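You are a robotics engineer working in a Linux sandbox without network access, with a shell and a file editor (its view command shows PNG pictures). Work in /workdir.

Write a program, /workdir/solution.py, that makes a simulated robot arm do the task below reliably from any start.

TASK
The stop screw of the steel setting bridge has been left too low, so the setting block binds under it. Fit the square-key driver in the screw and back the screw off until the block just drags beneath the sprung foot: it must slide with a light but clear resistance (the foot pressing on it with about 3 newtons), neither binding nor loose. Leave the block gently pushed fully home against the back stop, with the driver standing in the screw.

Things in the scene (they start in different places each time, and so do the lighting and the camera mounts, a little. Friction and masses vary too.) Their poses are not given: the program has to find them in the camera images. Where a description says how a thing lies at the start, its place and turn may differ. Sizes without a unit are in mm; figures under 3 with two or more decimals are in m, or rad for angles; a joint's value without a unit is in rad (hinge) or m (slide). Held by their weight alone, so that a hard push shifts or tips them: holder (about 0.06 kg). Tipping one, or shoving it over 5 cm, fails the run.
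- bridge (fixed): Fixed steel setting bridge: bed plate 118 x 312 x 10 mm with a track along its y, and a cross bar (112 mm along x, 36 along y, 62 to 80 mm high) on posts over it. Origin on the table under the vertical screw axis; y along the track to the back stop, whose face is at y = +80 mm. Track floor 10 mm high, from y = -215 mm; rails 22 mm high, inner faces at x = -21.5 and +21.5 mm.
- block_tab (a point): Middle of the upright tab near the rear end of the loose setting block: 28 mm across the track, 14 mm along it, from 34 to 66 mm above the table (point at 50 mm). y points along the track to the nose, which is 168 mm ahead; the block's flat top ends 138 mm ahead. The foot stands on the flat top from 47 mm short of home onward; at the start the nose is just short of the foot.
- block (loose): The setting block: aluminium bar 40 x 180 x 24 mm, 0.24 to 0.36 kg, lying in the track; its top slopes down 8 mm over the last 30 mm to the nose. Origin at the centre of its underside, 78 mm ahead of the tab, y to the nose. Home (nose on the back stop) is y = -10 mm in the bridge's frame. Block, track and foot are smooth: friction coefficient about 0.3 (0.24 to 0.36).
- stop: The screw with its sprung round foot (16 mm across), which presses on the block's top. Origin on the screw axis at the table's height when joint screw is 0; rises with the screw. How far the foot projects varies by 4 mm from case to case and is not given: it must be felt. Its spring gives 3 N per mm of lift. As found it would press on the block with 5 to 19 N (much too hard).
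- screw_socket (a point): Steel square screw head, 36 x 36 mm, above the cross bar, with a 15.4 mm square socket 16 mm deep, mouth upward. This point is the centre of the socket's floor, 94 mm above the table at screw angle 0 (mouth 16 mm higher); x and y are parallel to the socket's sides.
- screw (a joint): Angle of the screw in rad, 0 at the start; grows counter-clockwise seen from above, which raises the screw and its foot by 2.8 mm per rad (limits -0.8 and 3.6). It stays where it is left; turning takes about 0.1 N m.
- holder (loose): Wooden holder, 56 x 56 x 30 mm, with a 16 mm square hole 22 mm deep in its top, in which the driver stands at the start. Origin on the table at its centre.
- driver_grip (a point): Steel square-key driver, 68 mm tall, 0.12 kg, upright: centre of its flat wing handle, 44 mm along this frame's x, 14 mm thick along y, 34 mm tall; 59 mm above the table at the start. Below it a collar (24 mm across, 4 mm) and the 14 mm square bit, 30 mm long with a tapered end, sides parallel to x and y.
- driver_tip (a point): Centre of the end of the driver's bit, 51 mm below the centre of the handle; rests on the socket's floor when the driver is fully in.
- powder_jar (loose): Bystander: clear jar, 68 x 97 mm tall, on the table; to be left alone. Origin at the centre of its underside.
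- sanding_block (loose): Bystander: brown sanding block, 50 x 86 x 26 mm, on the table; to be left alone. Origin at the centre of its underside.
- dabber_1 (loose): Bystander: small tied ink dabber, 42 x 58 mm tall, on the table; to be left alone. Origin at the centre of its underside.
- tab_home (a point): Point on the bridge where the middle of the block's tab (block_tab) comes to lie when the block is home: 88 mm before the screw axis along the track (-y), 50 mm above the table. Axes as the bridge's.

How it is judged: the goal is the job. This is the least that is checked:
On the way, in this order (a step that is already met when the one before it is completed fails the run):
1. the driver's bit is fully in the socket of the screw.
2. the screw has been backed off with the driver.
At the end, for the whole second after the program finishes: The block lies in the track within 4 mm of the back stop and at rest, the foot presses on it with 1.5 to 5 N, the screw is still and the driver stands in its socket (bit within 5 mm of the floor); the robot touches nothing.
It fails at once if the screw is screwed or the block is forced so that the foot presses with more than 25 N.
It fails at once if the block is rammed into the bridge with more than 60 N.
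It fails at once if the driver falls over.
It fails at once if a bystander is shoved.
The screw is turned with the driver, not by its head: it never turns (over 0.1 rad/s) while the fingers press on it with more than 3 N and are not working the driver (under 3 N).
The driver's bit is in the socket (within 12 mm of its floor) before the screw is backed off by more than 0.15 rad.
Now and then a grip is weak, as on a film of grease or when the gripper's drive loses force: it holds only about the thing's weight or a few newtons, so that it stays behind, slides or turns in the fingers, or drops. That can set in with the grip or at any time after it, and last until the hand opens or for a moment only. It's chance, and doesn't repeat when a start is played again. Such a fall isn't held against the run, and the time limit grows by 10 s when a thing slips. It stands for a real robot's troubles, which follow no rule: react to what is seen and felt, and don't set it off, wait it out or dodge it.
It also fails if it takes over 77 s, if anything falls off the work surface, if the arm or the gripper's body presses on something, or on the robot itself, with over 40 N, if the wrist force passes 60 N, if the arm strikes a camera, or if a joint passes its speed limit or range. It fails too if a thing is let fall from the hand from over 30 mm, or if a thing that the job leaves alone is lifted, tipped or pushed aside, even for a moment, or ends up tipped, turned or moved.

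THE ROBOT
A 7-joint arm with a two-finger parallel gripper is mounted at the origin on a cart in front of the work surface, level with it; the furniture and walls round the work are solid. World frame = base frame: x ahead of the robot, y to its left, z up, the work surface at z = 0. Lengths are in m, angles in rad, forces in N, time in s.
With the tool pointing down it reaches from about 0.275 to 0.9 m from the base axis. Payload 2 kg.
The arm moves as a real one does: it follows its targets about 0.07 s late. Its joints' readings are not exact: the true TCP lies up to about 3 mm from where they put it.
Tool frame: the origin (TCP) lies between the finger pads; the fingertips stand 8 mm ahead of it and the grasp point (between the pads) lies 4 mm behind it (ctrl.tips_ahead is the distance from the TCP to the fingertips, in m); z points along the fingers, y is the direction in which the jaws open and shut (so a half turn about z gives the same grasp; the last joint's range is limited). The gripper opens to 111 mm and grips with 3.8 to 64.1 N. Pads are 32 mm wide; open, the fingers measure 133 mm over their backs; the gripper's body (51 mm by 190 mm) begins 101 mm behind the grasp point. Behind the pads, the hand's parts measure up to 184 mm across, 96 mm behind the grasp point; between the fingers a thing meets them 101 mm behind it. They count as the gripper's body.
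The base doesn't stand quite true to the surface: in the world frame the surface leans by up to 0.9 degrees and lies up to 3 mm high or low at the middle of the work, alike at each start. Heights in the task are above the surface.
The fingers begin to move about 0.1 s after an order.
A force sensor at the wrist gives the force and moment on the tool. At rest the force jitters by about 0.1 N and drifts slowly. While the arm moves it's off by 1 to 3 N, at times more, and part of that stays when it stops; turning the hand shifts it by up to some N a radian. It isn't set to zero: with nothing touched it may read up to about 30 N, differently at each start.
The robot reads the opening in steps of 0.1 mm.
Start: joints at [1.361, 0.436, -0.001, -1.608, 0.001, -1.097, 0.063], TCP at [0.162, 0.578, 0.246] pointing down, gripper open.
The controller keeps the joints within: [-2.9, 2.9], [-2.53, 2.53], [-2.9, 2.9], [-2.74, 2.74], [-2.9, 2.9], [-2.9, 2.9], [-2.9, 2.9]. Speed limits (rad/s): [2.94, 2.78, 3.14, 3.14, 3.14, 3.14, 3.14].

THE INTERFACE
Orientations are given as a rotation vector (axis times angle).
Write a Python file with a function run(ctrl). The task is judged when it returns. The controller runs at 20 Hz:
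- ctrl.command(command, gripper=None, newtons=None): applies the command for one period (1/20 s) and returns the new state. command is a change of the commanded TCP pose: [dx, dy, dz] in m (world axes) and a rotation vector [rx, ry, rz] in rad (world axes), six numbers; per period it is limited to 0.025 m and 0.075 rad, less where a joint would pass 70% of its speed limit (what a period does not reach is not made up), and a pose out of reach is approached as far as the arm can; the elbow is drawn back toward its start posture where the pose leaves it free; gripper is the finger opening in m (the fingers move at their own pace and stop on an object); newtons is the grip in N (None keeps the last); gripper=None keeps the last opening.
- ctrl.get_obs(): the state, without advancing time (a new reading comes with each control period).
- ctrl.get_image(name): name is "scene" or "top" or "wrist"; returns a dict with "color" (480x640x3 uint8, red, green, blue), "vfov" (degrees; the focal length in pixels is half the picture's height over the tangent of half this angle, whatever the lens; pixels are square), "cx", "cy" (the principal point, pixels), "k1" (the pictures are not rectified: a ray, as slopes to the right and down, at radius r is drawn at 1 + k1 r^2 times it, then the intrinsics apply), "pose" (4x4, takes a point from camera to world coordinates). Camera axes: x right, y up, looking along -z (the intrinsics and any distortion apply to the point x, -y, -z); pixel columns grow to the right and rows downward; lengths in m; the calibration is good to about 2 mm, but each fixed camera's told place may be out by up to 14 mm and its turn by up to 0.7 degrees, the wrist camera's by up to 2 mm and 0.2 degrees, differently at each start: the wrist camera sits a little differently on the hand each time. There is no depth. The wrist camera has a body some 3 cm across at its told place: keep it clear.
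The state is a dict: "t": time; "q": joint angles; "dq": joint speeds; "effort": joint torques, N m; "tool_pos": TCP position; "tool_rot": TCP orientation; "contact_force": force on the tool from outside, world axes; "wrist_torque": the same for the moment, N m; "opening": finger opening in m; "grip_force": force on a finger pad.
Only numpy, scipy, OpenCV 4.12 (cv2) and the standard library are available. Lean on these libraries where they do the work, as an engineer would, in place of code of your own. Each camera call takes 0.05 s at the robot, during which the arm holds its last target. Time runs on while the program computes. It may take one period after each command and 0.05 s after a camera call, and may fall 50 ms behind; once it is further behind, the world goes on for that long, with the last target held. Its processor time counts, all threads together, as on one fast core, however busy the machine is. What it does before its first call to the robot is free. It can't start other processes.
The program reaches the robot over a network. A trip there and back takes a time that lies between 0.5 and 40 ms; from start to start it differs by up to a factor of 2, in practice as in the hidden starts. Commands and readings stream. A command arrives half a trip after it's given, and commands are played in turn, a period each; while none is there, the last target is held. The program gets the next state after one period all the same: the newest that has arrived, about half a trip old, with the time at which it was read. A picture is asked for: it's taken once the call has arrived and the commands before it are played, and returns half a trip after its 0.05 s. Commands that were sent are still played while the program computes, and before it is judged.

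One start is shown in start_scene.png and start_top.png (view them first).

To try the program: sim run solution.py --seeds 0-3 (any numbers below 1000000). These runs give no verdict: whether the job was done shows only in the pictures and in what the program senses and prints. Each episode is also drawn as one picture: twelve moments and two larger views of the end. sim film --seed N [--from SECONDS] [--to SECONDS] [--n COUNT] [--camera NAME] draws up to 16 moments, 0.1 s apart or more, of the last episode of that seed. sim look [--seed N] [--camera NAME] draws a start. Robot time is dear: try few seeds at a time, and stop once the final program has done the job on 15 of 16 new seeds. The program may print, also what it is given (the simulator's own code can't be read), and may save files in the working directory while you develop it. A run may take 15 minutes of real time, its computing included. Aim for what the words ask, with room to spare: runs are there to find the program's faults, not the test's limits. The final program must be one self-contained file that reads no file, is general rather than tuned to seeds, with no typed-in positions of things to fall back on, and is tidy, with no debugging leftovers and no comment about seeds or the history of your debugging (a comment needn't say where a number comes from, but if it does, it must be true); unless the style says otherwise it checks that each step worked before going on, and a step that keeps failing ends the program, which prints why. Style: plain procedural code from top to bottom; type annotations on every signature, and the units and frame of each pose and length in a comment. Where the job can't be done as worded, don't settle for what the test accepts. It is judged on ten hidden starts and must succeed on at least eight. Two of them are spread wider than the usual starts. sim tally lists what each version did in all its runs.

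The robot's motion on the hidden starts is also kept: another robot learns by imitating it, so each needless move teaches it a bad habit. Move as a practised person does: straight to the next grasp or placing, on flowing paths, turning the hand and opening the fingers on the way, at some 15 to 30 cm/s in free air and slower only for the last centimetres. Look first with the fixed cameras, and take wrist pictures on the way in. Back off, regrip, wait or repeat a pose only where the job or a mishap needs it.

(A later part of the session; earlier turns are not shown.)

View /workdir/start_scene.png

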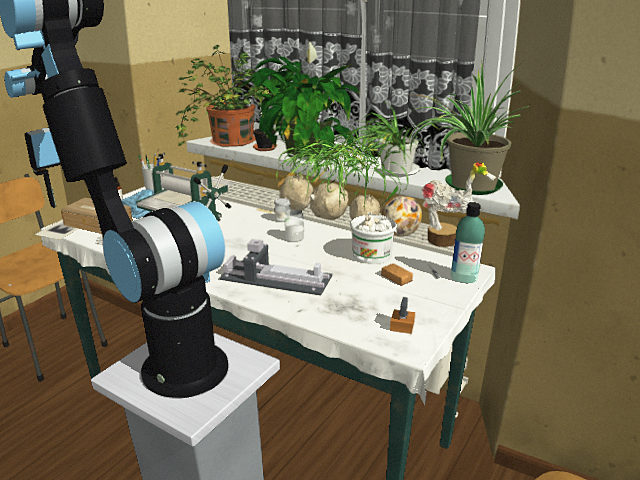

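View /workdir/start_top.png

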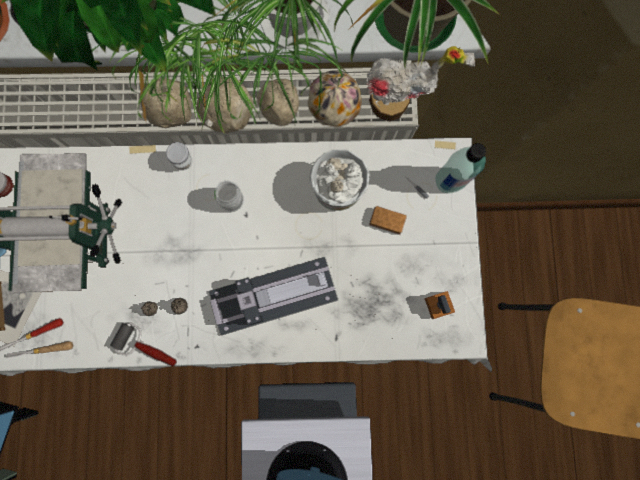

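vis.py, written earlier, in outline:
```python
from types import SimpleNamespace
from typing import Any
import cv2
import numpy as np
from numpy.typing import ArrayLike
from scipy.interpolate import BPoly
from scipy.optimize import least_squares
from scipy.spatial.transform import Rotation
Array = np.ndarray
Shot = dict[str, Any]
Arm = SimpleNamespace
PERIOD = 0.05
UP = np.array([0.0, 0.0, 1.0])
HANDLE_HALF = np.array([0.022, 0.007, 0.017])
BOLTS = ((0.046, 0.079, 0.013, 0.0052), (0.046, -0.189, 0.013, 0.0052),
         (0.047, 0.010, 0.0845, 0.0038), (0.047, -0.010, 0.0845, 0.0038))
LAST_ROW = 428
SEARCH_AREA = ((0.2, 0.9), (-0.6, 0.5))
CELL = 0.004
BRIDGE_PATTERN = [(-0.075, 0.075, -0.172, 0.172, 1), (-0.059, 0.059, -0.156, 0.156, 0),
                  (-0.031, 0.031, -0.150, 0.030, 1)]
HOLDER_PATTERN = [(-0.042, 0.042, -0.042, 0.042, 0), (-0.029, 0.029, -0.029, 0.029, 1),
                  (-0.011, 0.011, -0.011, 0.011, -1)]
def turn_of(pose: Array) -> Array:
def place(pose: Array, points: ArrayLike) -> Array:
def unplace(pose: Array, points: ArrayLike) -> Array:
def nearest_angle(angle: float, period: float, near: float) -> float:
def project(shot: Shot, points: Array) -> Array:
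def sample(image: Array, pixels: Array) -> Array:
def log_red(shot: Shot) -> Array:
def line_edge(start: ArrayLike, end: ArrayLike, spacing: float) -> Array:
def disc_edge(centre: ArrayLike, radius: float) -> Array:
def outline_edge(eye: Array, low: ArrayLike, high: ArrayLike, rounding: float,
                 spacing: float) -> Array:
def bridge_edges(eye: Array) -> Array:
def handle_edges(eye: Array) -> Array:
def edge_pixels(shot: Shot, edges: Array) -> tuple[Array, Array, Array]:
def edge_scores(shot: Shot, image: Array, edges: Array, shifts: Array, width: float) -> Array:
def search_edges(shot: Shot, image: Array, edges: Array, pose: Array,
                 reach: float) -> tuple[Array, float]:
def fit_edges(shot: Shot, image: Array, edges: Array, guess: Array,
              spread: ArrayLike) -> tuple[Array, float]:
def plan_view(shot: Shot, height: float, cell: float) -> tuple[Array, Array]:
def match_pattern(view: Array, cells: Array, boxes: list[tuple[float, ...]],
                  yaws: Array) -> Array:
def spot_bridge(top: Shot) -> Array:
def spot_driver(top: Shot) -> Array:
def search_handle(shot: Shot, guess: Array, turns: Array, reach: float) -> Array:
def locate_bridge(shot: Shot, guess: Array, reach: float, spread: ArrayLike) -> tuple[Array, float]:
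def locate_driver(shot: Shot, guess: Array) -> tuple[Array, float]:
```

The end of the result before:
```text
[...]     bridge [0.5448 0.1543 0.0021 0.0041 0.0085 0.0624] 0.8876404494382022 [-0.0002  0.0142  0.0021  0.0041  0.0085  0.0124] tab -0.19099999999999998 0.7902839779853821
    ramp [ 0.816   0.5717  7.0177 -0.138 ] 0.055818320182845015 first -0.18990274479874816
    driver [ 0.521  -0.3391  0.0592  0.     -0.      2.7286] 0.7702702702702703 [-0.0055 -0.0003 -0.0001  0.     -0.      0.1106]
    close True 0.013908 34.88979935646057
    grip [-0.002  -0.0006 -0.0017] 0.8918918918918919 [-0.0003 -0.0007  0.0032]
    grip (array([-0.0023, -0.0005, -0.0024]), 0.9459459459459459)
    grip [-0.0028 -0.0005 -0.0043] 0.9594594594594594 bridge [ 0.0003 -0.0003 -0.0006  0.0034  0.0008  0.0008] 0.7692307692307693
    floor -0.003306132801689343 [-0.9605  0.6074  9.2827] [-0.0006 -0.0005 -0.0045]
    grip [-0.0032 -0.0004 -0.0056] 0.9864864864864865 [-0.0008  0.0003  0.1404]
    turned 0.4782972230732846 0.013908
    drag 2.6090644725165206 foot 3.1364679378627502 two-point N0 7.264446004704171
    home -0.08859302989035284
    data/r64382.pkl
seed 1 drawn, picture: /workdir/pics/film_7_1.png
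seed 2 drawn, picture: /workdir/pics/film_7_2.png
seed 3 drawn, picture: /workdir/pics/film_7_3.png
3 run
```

```bash
cd /workdir; cat p_head.py p_vision.py p_act.py > vis.py; cat > t3.py <<'E'
from vis import *
import pickle,lib
out=[]
for fn,d in (('21227',[0.6116,-0.3127,0.0578,0,0,0.2268]),('5226',[0.3875,-0.2499,0.0584,0,0,0.2902]),('64382',[0.521,-0.3391,0.0592,0,0,2.7286])):
    log,pics=pickle.load(open('data/r%s.pkl'%fn,'rb'));row=[]
    hand=hand_pose(Arm(obs=pics[1]['obs']));fr=np.eye(4);fr[:3,:3]=turn_of(hand);fr[:3,3]=hand[:3];X=np.linalg.inv(pics[1]['pose'])@fr
    for i in (3,4,6,7,9):
        s=pics[i];c=s['pose']@X;h=np.r_[c[:3,3],Rotation.from_matrix(c[:3,:3]).as_euler('zyx')[::-1]]
        p=np.array(d) if i in(3,9) else np.r_[place(h,locate_in_hand(s,h,np.array([0,0,.004]))[0]),h[3:]]
        im=cv2.resize((255*(s['color']/255)**.5).astype('u1'),None,fx=3,fy=3,interpolation=cv2.INTER_CUBIC)
        for u in project(s,place(p,handle_edges(unplace(p,s['pose'][:3,3]))[:,0])): cv2.circle(im,tuple(np.int32(u*3+1.5)),1,(255,0,0),-1)
        y=170 if i in(3,9) else 230
        row.append(im[y*3:y*3+560,240*3:360*3])
    out.append(np.hstack(row))
cv2.imwrite('m.png',np.vstack(out)[...,::-1])
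g=lambda k:np.array([o[k] for o in log])
t=g('t');F=g('contact_force');M=g('wrist_torque')
lib.plot([('F',t,F-F[0]),('M',t,np.clip(M-M[0],-1,1)),('v',t,np.gradient(g('tool_pos'),axis=0)*20),('err',t,np.clip(g('tool_pos')-g('tool_pos')[0]-g('cmd')[:,:3],-.008,.008)*1000),('open',t,g('opening')),('dq7',t,g('dq')[:,6])],'n.png')
E
python3 t3.py
```

View /workdir/m.png

View /workdir/n.png

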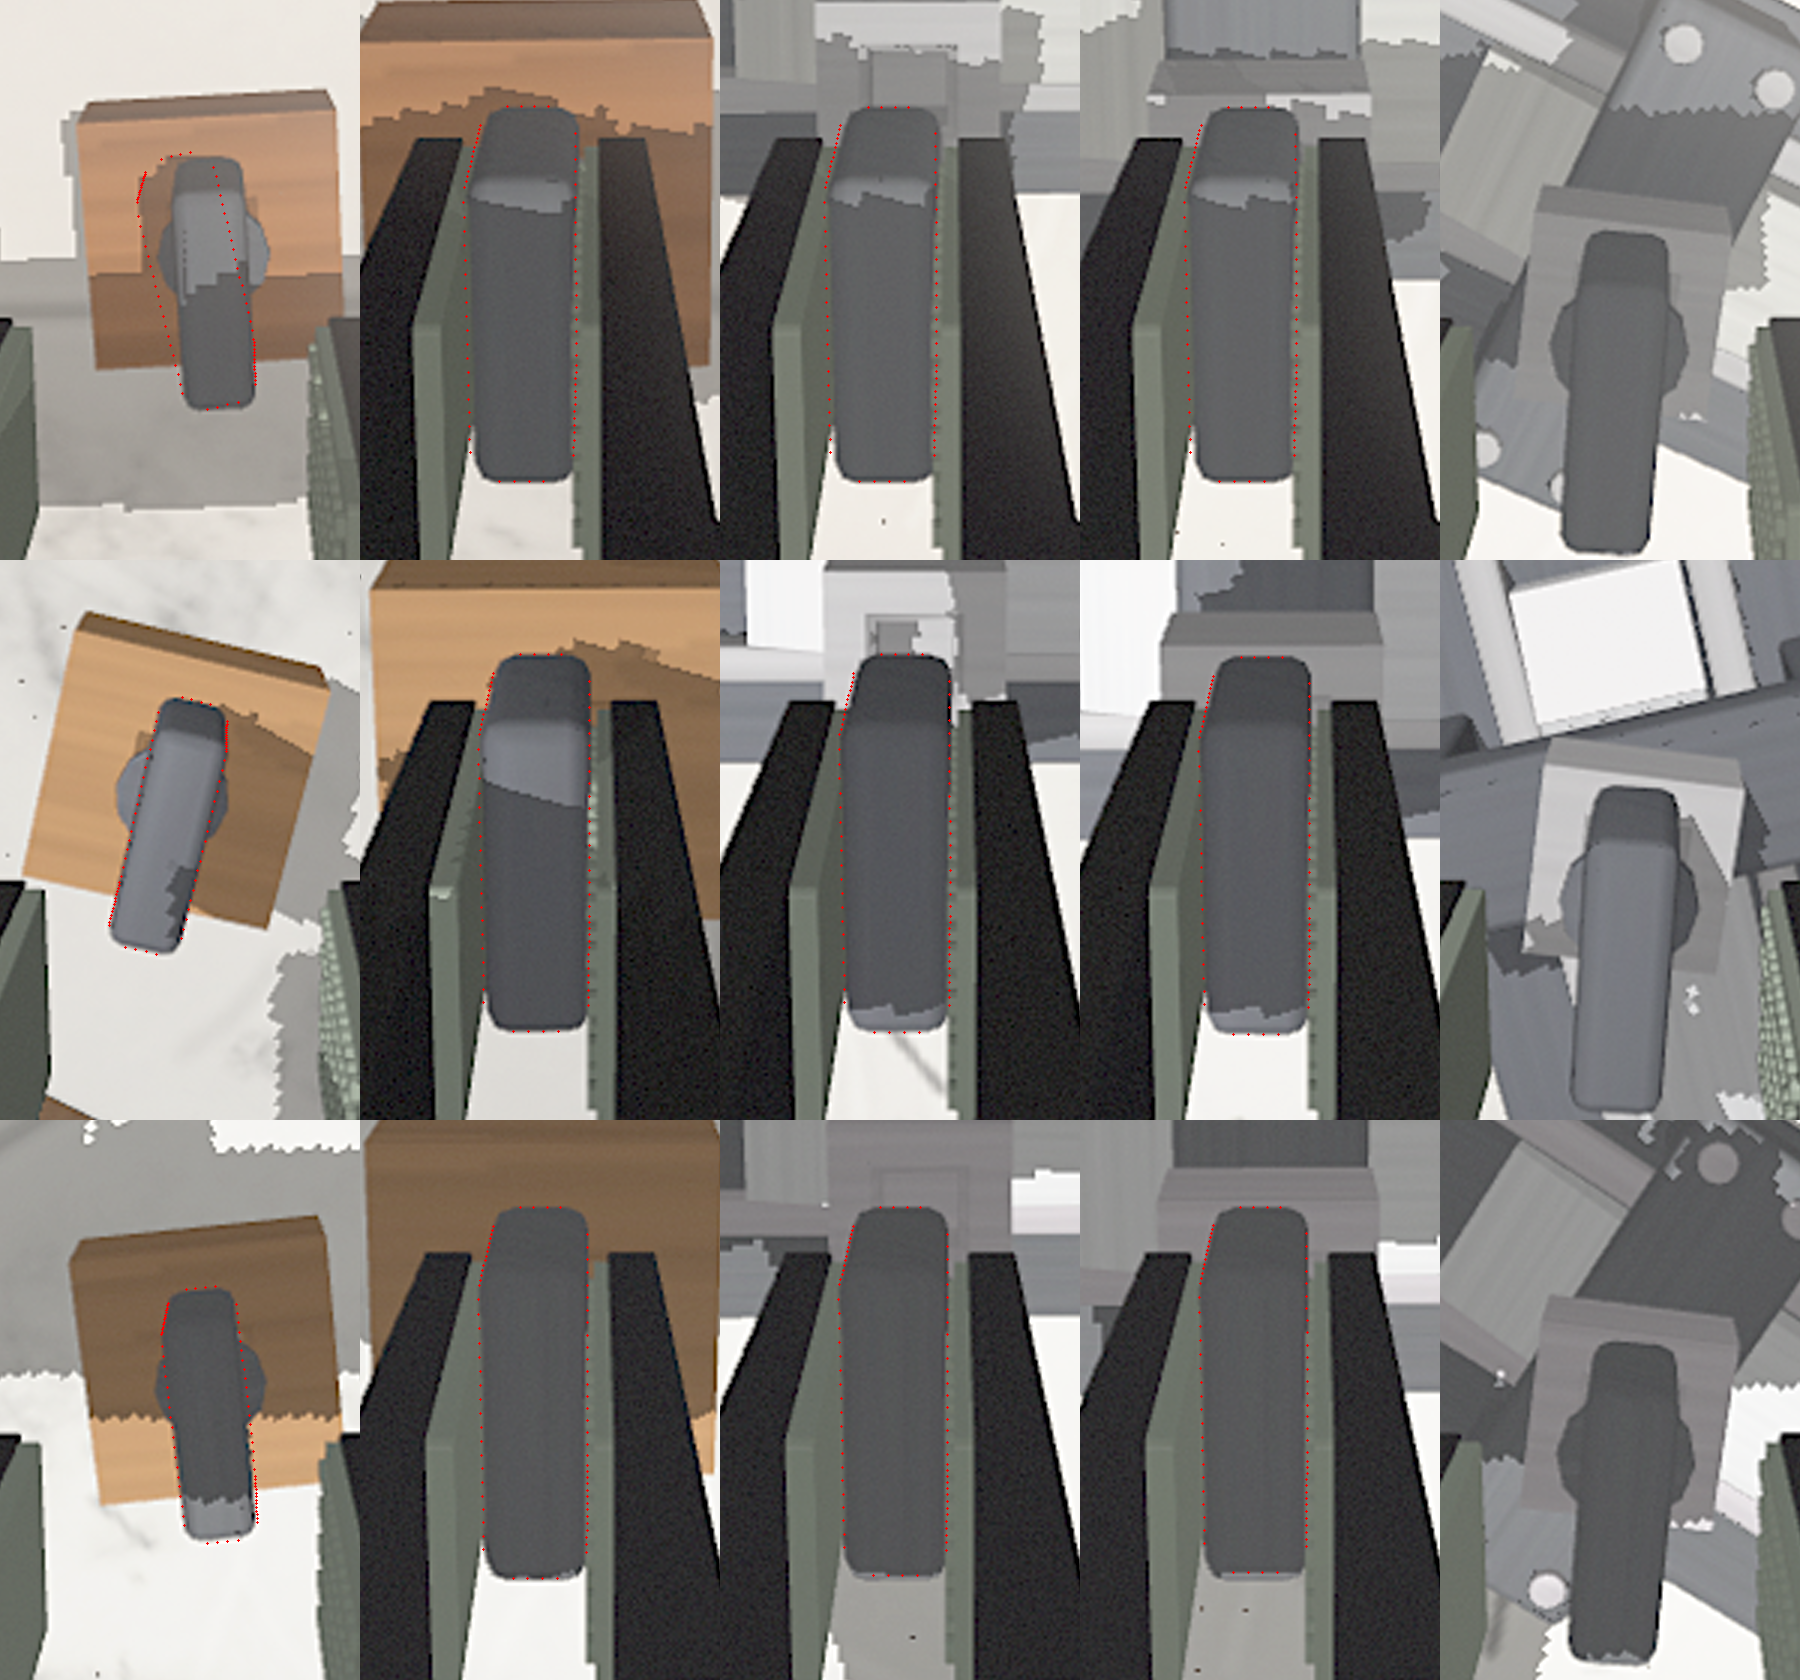

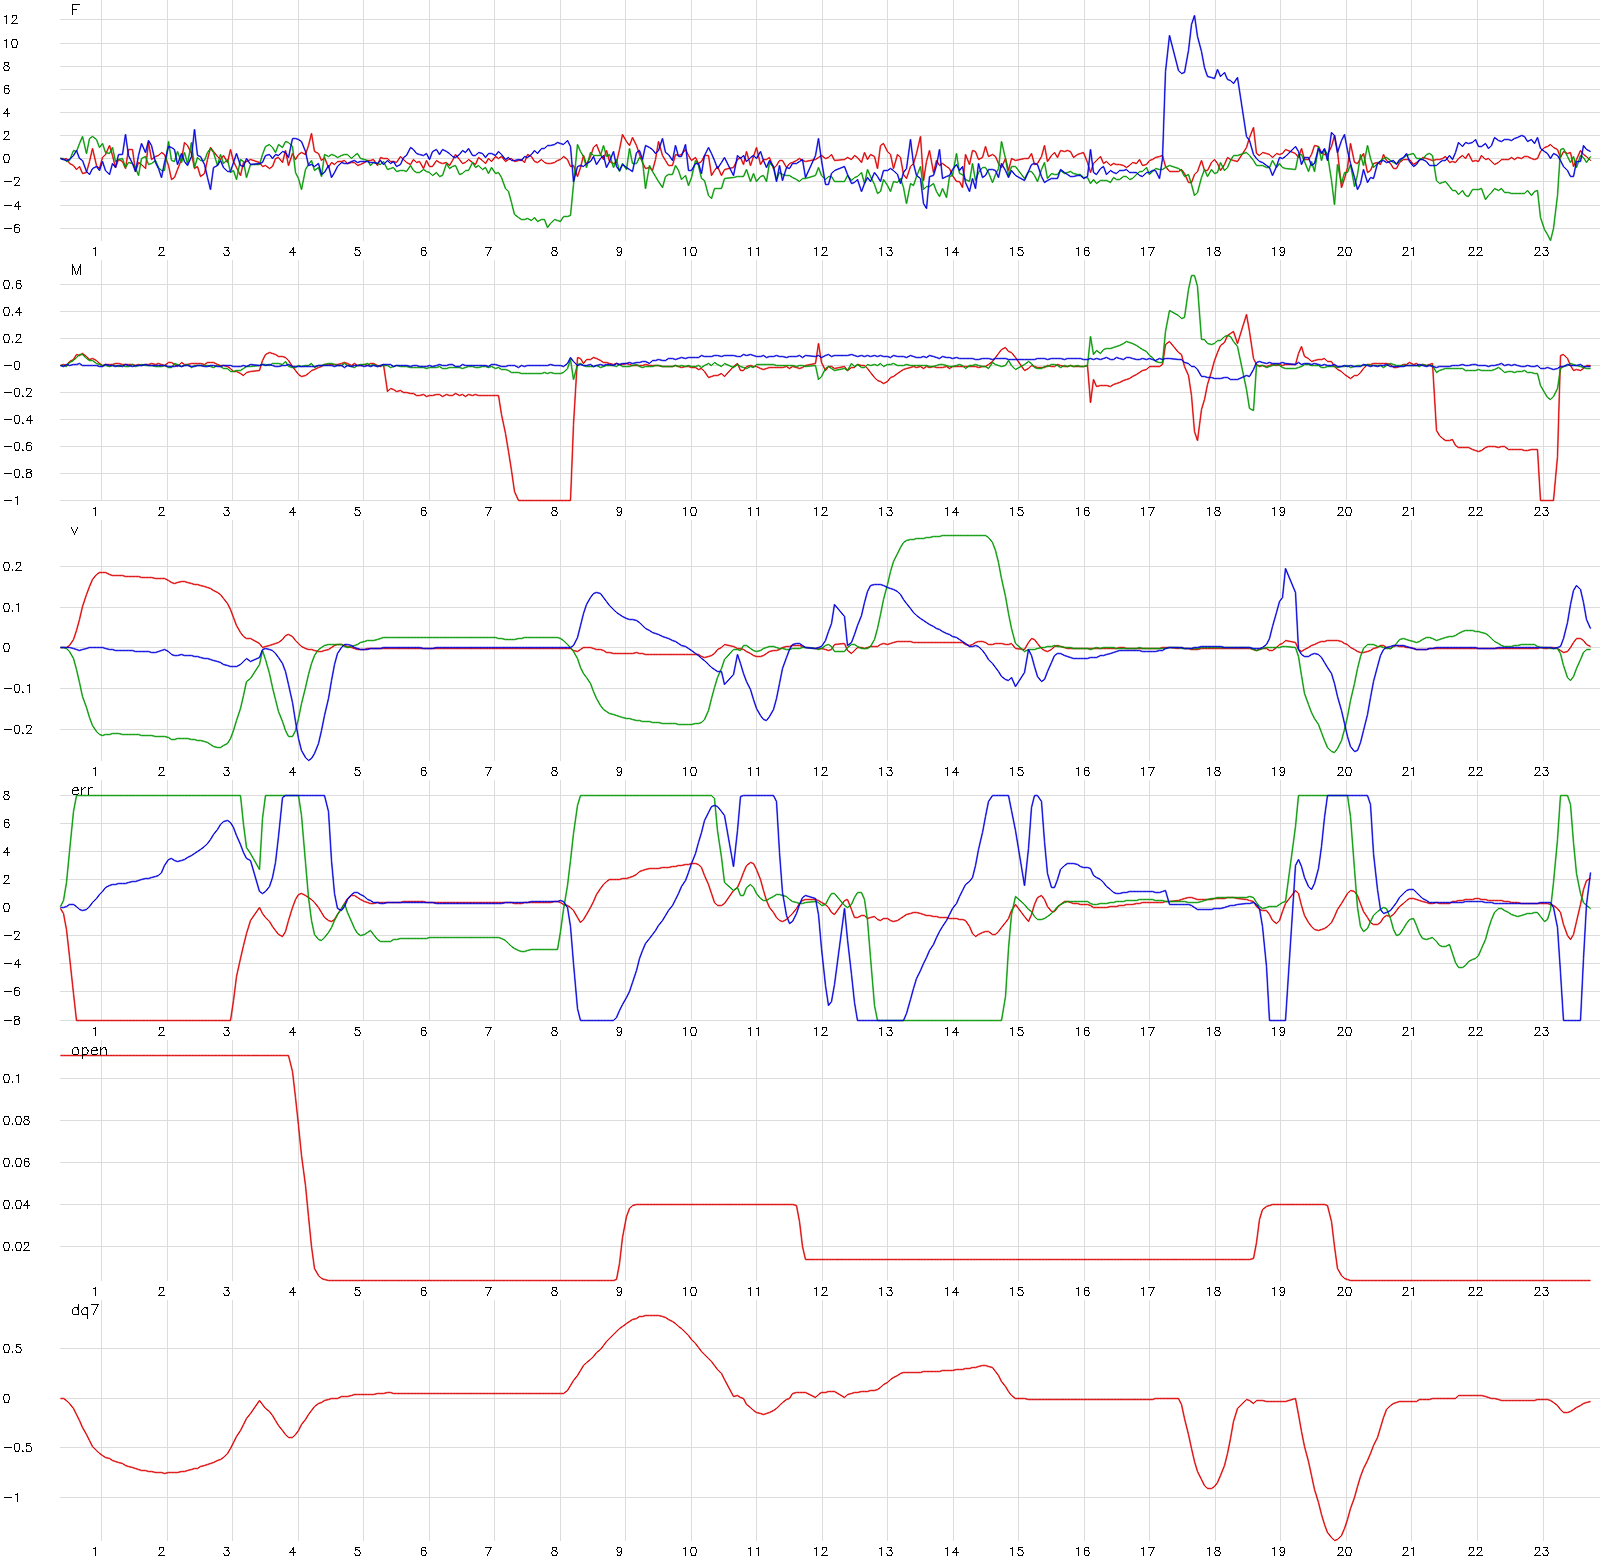

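```bash
cd /workdir; cat > cal2.py <<'E'
import vis
from vis import *
import pickle
np.set_printoptions(precision=2,suppress=True)
V=[]
for fn,b,idx in (('ex1',[.4469,.028,.0015,.009,.01,-.276],(1,3,4,8,9,10)),('r21227',[0.5648,0.2018,0.0019,.009,.01,0.2826],(2,6,7,8)),('r5226',[0.6034,0.0915,0.0002,.009,.01,-0.2329],(2,6,7,8)),('r64382',[0.5448,0.1543,0.0021,.009,.01,0.0624],(2,6,7,8))):
    pics=pickle.load(open('data/%s.pkl'%fn,'rb'))[1]
    for i in idx:
        p,q=locate_bridge(pics[i],np.array(b),.005,(.01,.01,.01,.1,.1,.1));V.append((pics[i],p));print(fn,i,p*1000,q)
m0=np.array([46,79,-189,13,5.2,47,10,84.5,3.8,31.5,59,-215,97])/1000
def model(m,eye):
    bx,by1,by0,bz,br,cx,cy,cz,cr,rail,w,y0,y1=m
    o=outline_edge(eye,(-.059,-.215,0),(.059,.097,.01),.001,.008);o[...,0]*=w/.059;o[...,1]=y0+(o[...,1]+.215)/.312*(y1-y0);E=[o]
    for s in(-1,1):
        E+=[disc_edge((s*bx,by1,bz),br),disc_edge((s*bx,by0,bz),br),disc_edge((s*cx,cy,cz),cr),disc_edge((s*cx,-cy,cz),cr)]
        if s*eye[0]<.03:E.append(line_edge((s*rail,-.21,.0215),(s*rail,-.05,.0215),.008)[:,::s])
    return np.concatenate(E)
x=np.r_[m0,.009,.01,np.concatenate([p[[0,1,2,5]] for s,p in V])]
eyes=[unplace(p,s['pose'][:3,3]) for s,p in V]
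def W(x,j): q=x[15+4*j:19+4*j];return place(np.r_[q[:3],x[13:15],q[3]],model(x[:13],eyes[j]))
for it in range(2):
    H=[]
    for j,(s,p) in enumerate(V):
        px,n,ok=edge_pixels(s,W(x,j));o=np.arange(-3,3.1,.25);pr=sample(log_red(s),px[:,None]+o[:,None]*n[:,None]);st=pr[:,8:]-pr[:,:-8]
        H.append((px+o[4+st.argmax(1),None]*n,n,ok&(st.max(1)>.15)))
    f=lambda x:np.concatenate([((project(s,W(x,j)[:,0])-H[j][0])*H[j][1]).sum(1)[H[j][2]] for j,(s,p) in enumerate(V)]+[(x[:13]-m0)*np.r_[[50]*10,500,500,500]])
    r=least_squares(f,x,loss='cauchy',f_scale=.5,x_scale=.001,max_nfev=12);x=r.x
    print(np.median(abs(r.fun)),x[:15]*1000)
print(x[15:].reshape(-1,4)*1000)
E
time python3 cal2.py
python3 - <<'E'
import sys;sys.path.insert(0,'/workdir')
from vis import *
import pickle
log,pics,top,scene=pickle.load(open('/workdir/data/ex1.pkl','rb'))
cv2.imwrite('/workdir/m.png',np.hstack([top['color'],scene['color']])[...,::-1])
for a,b,n in(((478,153),(473,204),'bottle cap'),((448,180),(464,275),'bottle base')):
    print(n,least_squares(lambda p:np.r_[project(top,p)-a,project(scene,p)-b],[.7,-.4,.1]).x)
E
```

View /workdir/m.png

```text
ex1 1 [ 447.09   27.88    1.82    3.89   15.74 -274.64] 0.6904761904761905
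ex1 3 [ 446.91   27.95    1.68    7.2    14.28 -275.66] 0.8053097345132744
ex1 4 [ 446.89   27.75    1.57    6.99   12.06 -276.81] 0.88125
ex1 8 [ 445.69   28.98    1.3    10.53   10.41 -275.02] 0.7980769230769231
ex1 9 [ 445.78   28.53    1.3    10.51   10.07 -274.91] 0.7836538461538461
ex1 10 [ 447.45   27.22    1.6     4.83   16.03 -276.67] 0.7070063694267515
r21227 2 [564.74 201.85   2.16   6.1    8.9  282.69] 0.9086021505376344
r21227 6 [564.96 203.65   2.17  10.01   9.93 284.35] 0.8076923076923077
r21227 7 [565.02 203.26   1.77   8.64  11.26 284.33] 0.7980769230769231
r21227 8 [564.92 202.56   1.67   8.25  10.67 283.91] 0.8028846153846154
r5226 2 [ 603.4    91.55    0.51    8.41    8.16 -232.76] 0.9340659340659341
r5226 6 [ 601.38   92.26   -0.67    7.84   10.42 -231.98] 0.8125
r5226 7 [ 601.38   91.97   -0.47    8.09   12.32 -232.17] 0.7836538461538461
r5226 8 [ 603.45   90.59    0.45    3.18   12.37 -234.42] 0.8024691358024691
r64382 2 [544.69 154.41   2.61   5.62  10.85  63.07] 0.8876404494382022
r64382 6 [545.12 154.04   1.8    8.99  10.02  63.2 ] 0.7788461538461539
r64382 7 [545.41 153.73   1.97   9.48   9.98  63.12] 0.7932692307692307
r64382 8 [545.61 153.65   1.88   8.61  12.72  62.41] 0.7241379310344828
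0.2047730925518742 [  45.86   77.87 -189.26   13.09    5.2    46.91    9.98   83.99    3.78
   31.28   58.72 -215.21   95.77   14.51    9.92]
0.24086488608749498 [  45.86   77.86 -189.24   13.07    5.19   46.89    9.97   83.93    3.78
   31.26   58.71 -215.2    95.75   14.66    9.86]
[[ 447.6    29.19    4.01 -275.21]
 [ 447.31   28.67    3.81 -276.03]
 [ 447.11   28.17    3.61 -277.07]
 [ 446.13   29.4     2.83 -275.8 ]
 [ 446.2    28.92    2.7  -275.59]
 [ 447.9    28.45    3.01 -276.9 ]
 [ 564.64  202.45    4.43  282.64]
 [ 565.12  204.32    3.85  283.28]
 [ 565.3   203.93    3.49  282.83]
 [ 565.16  203.45    3.62  282.51]
 [ 603.44   91.96    2.11 -232.41]
 [ 601.87   92.73    1.31 -233.45]
 [ 601.97   92.42    1.46 -233.84]
 [ 603.85   91.77    1.79 -234.3 ]
 [ 544.82  154.91    4.83   62.14]
 [ 545.44  154.73    3.77   62.29]
 [ 545.74  154.35    3.67   62.02]
 [ 545.98  154.58    3.9    61.36]]
bottle cap [ 0.77412845 -0.39795187  0.19262756]
bottle base [ 0.76942633 -0.38924453 -0.03772729]

real	0m23.487s
user	0m27.506s
sys	0m1.138s
```

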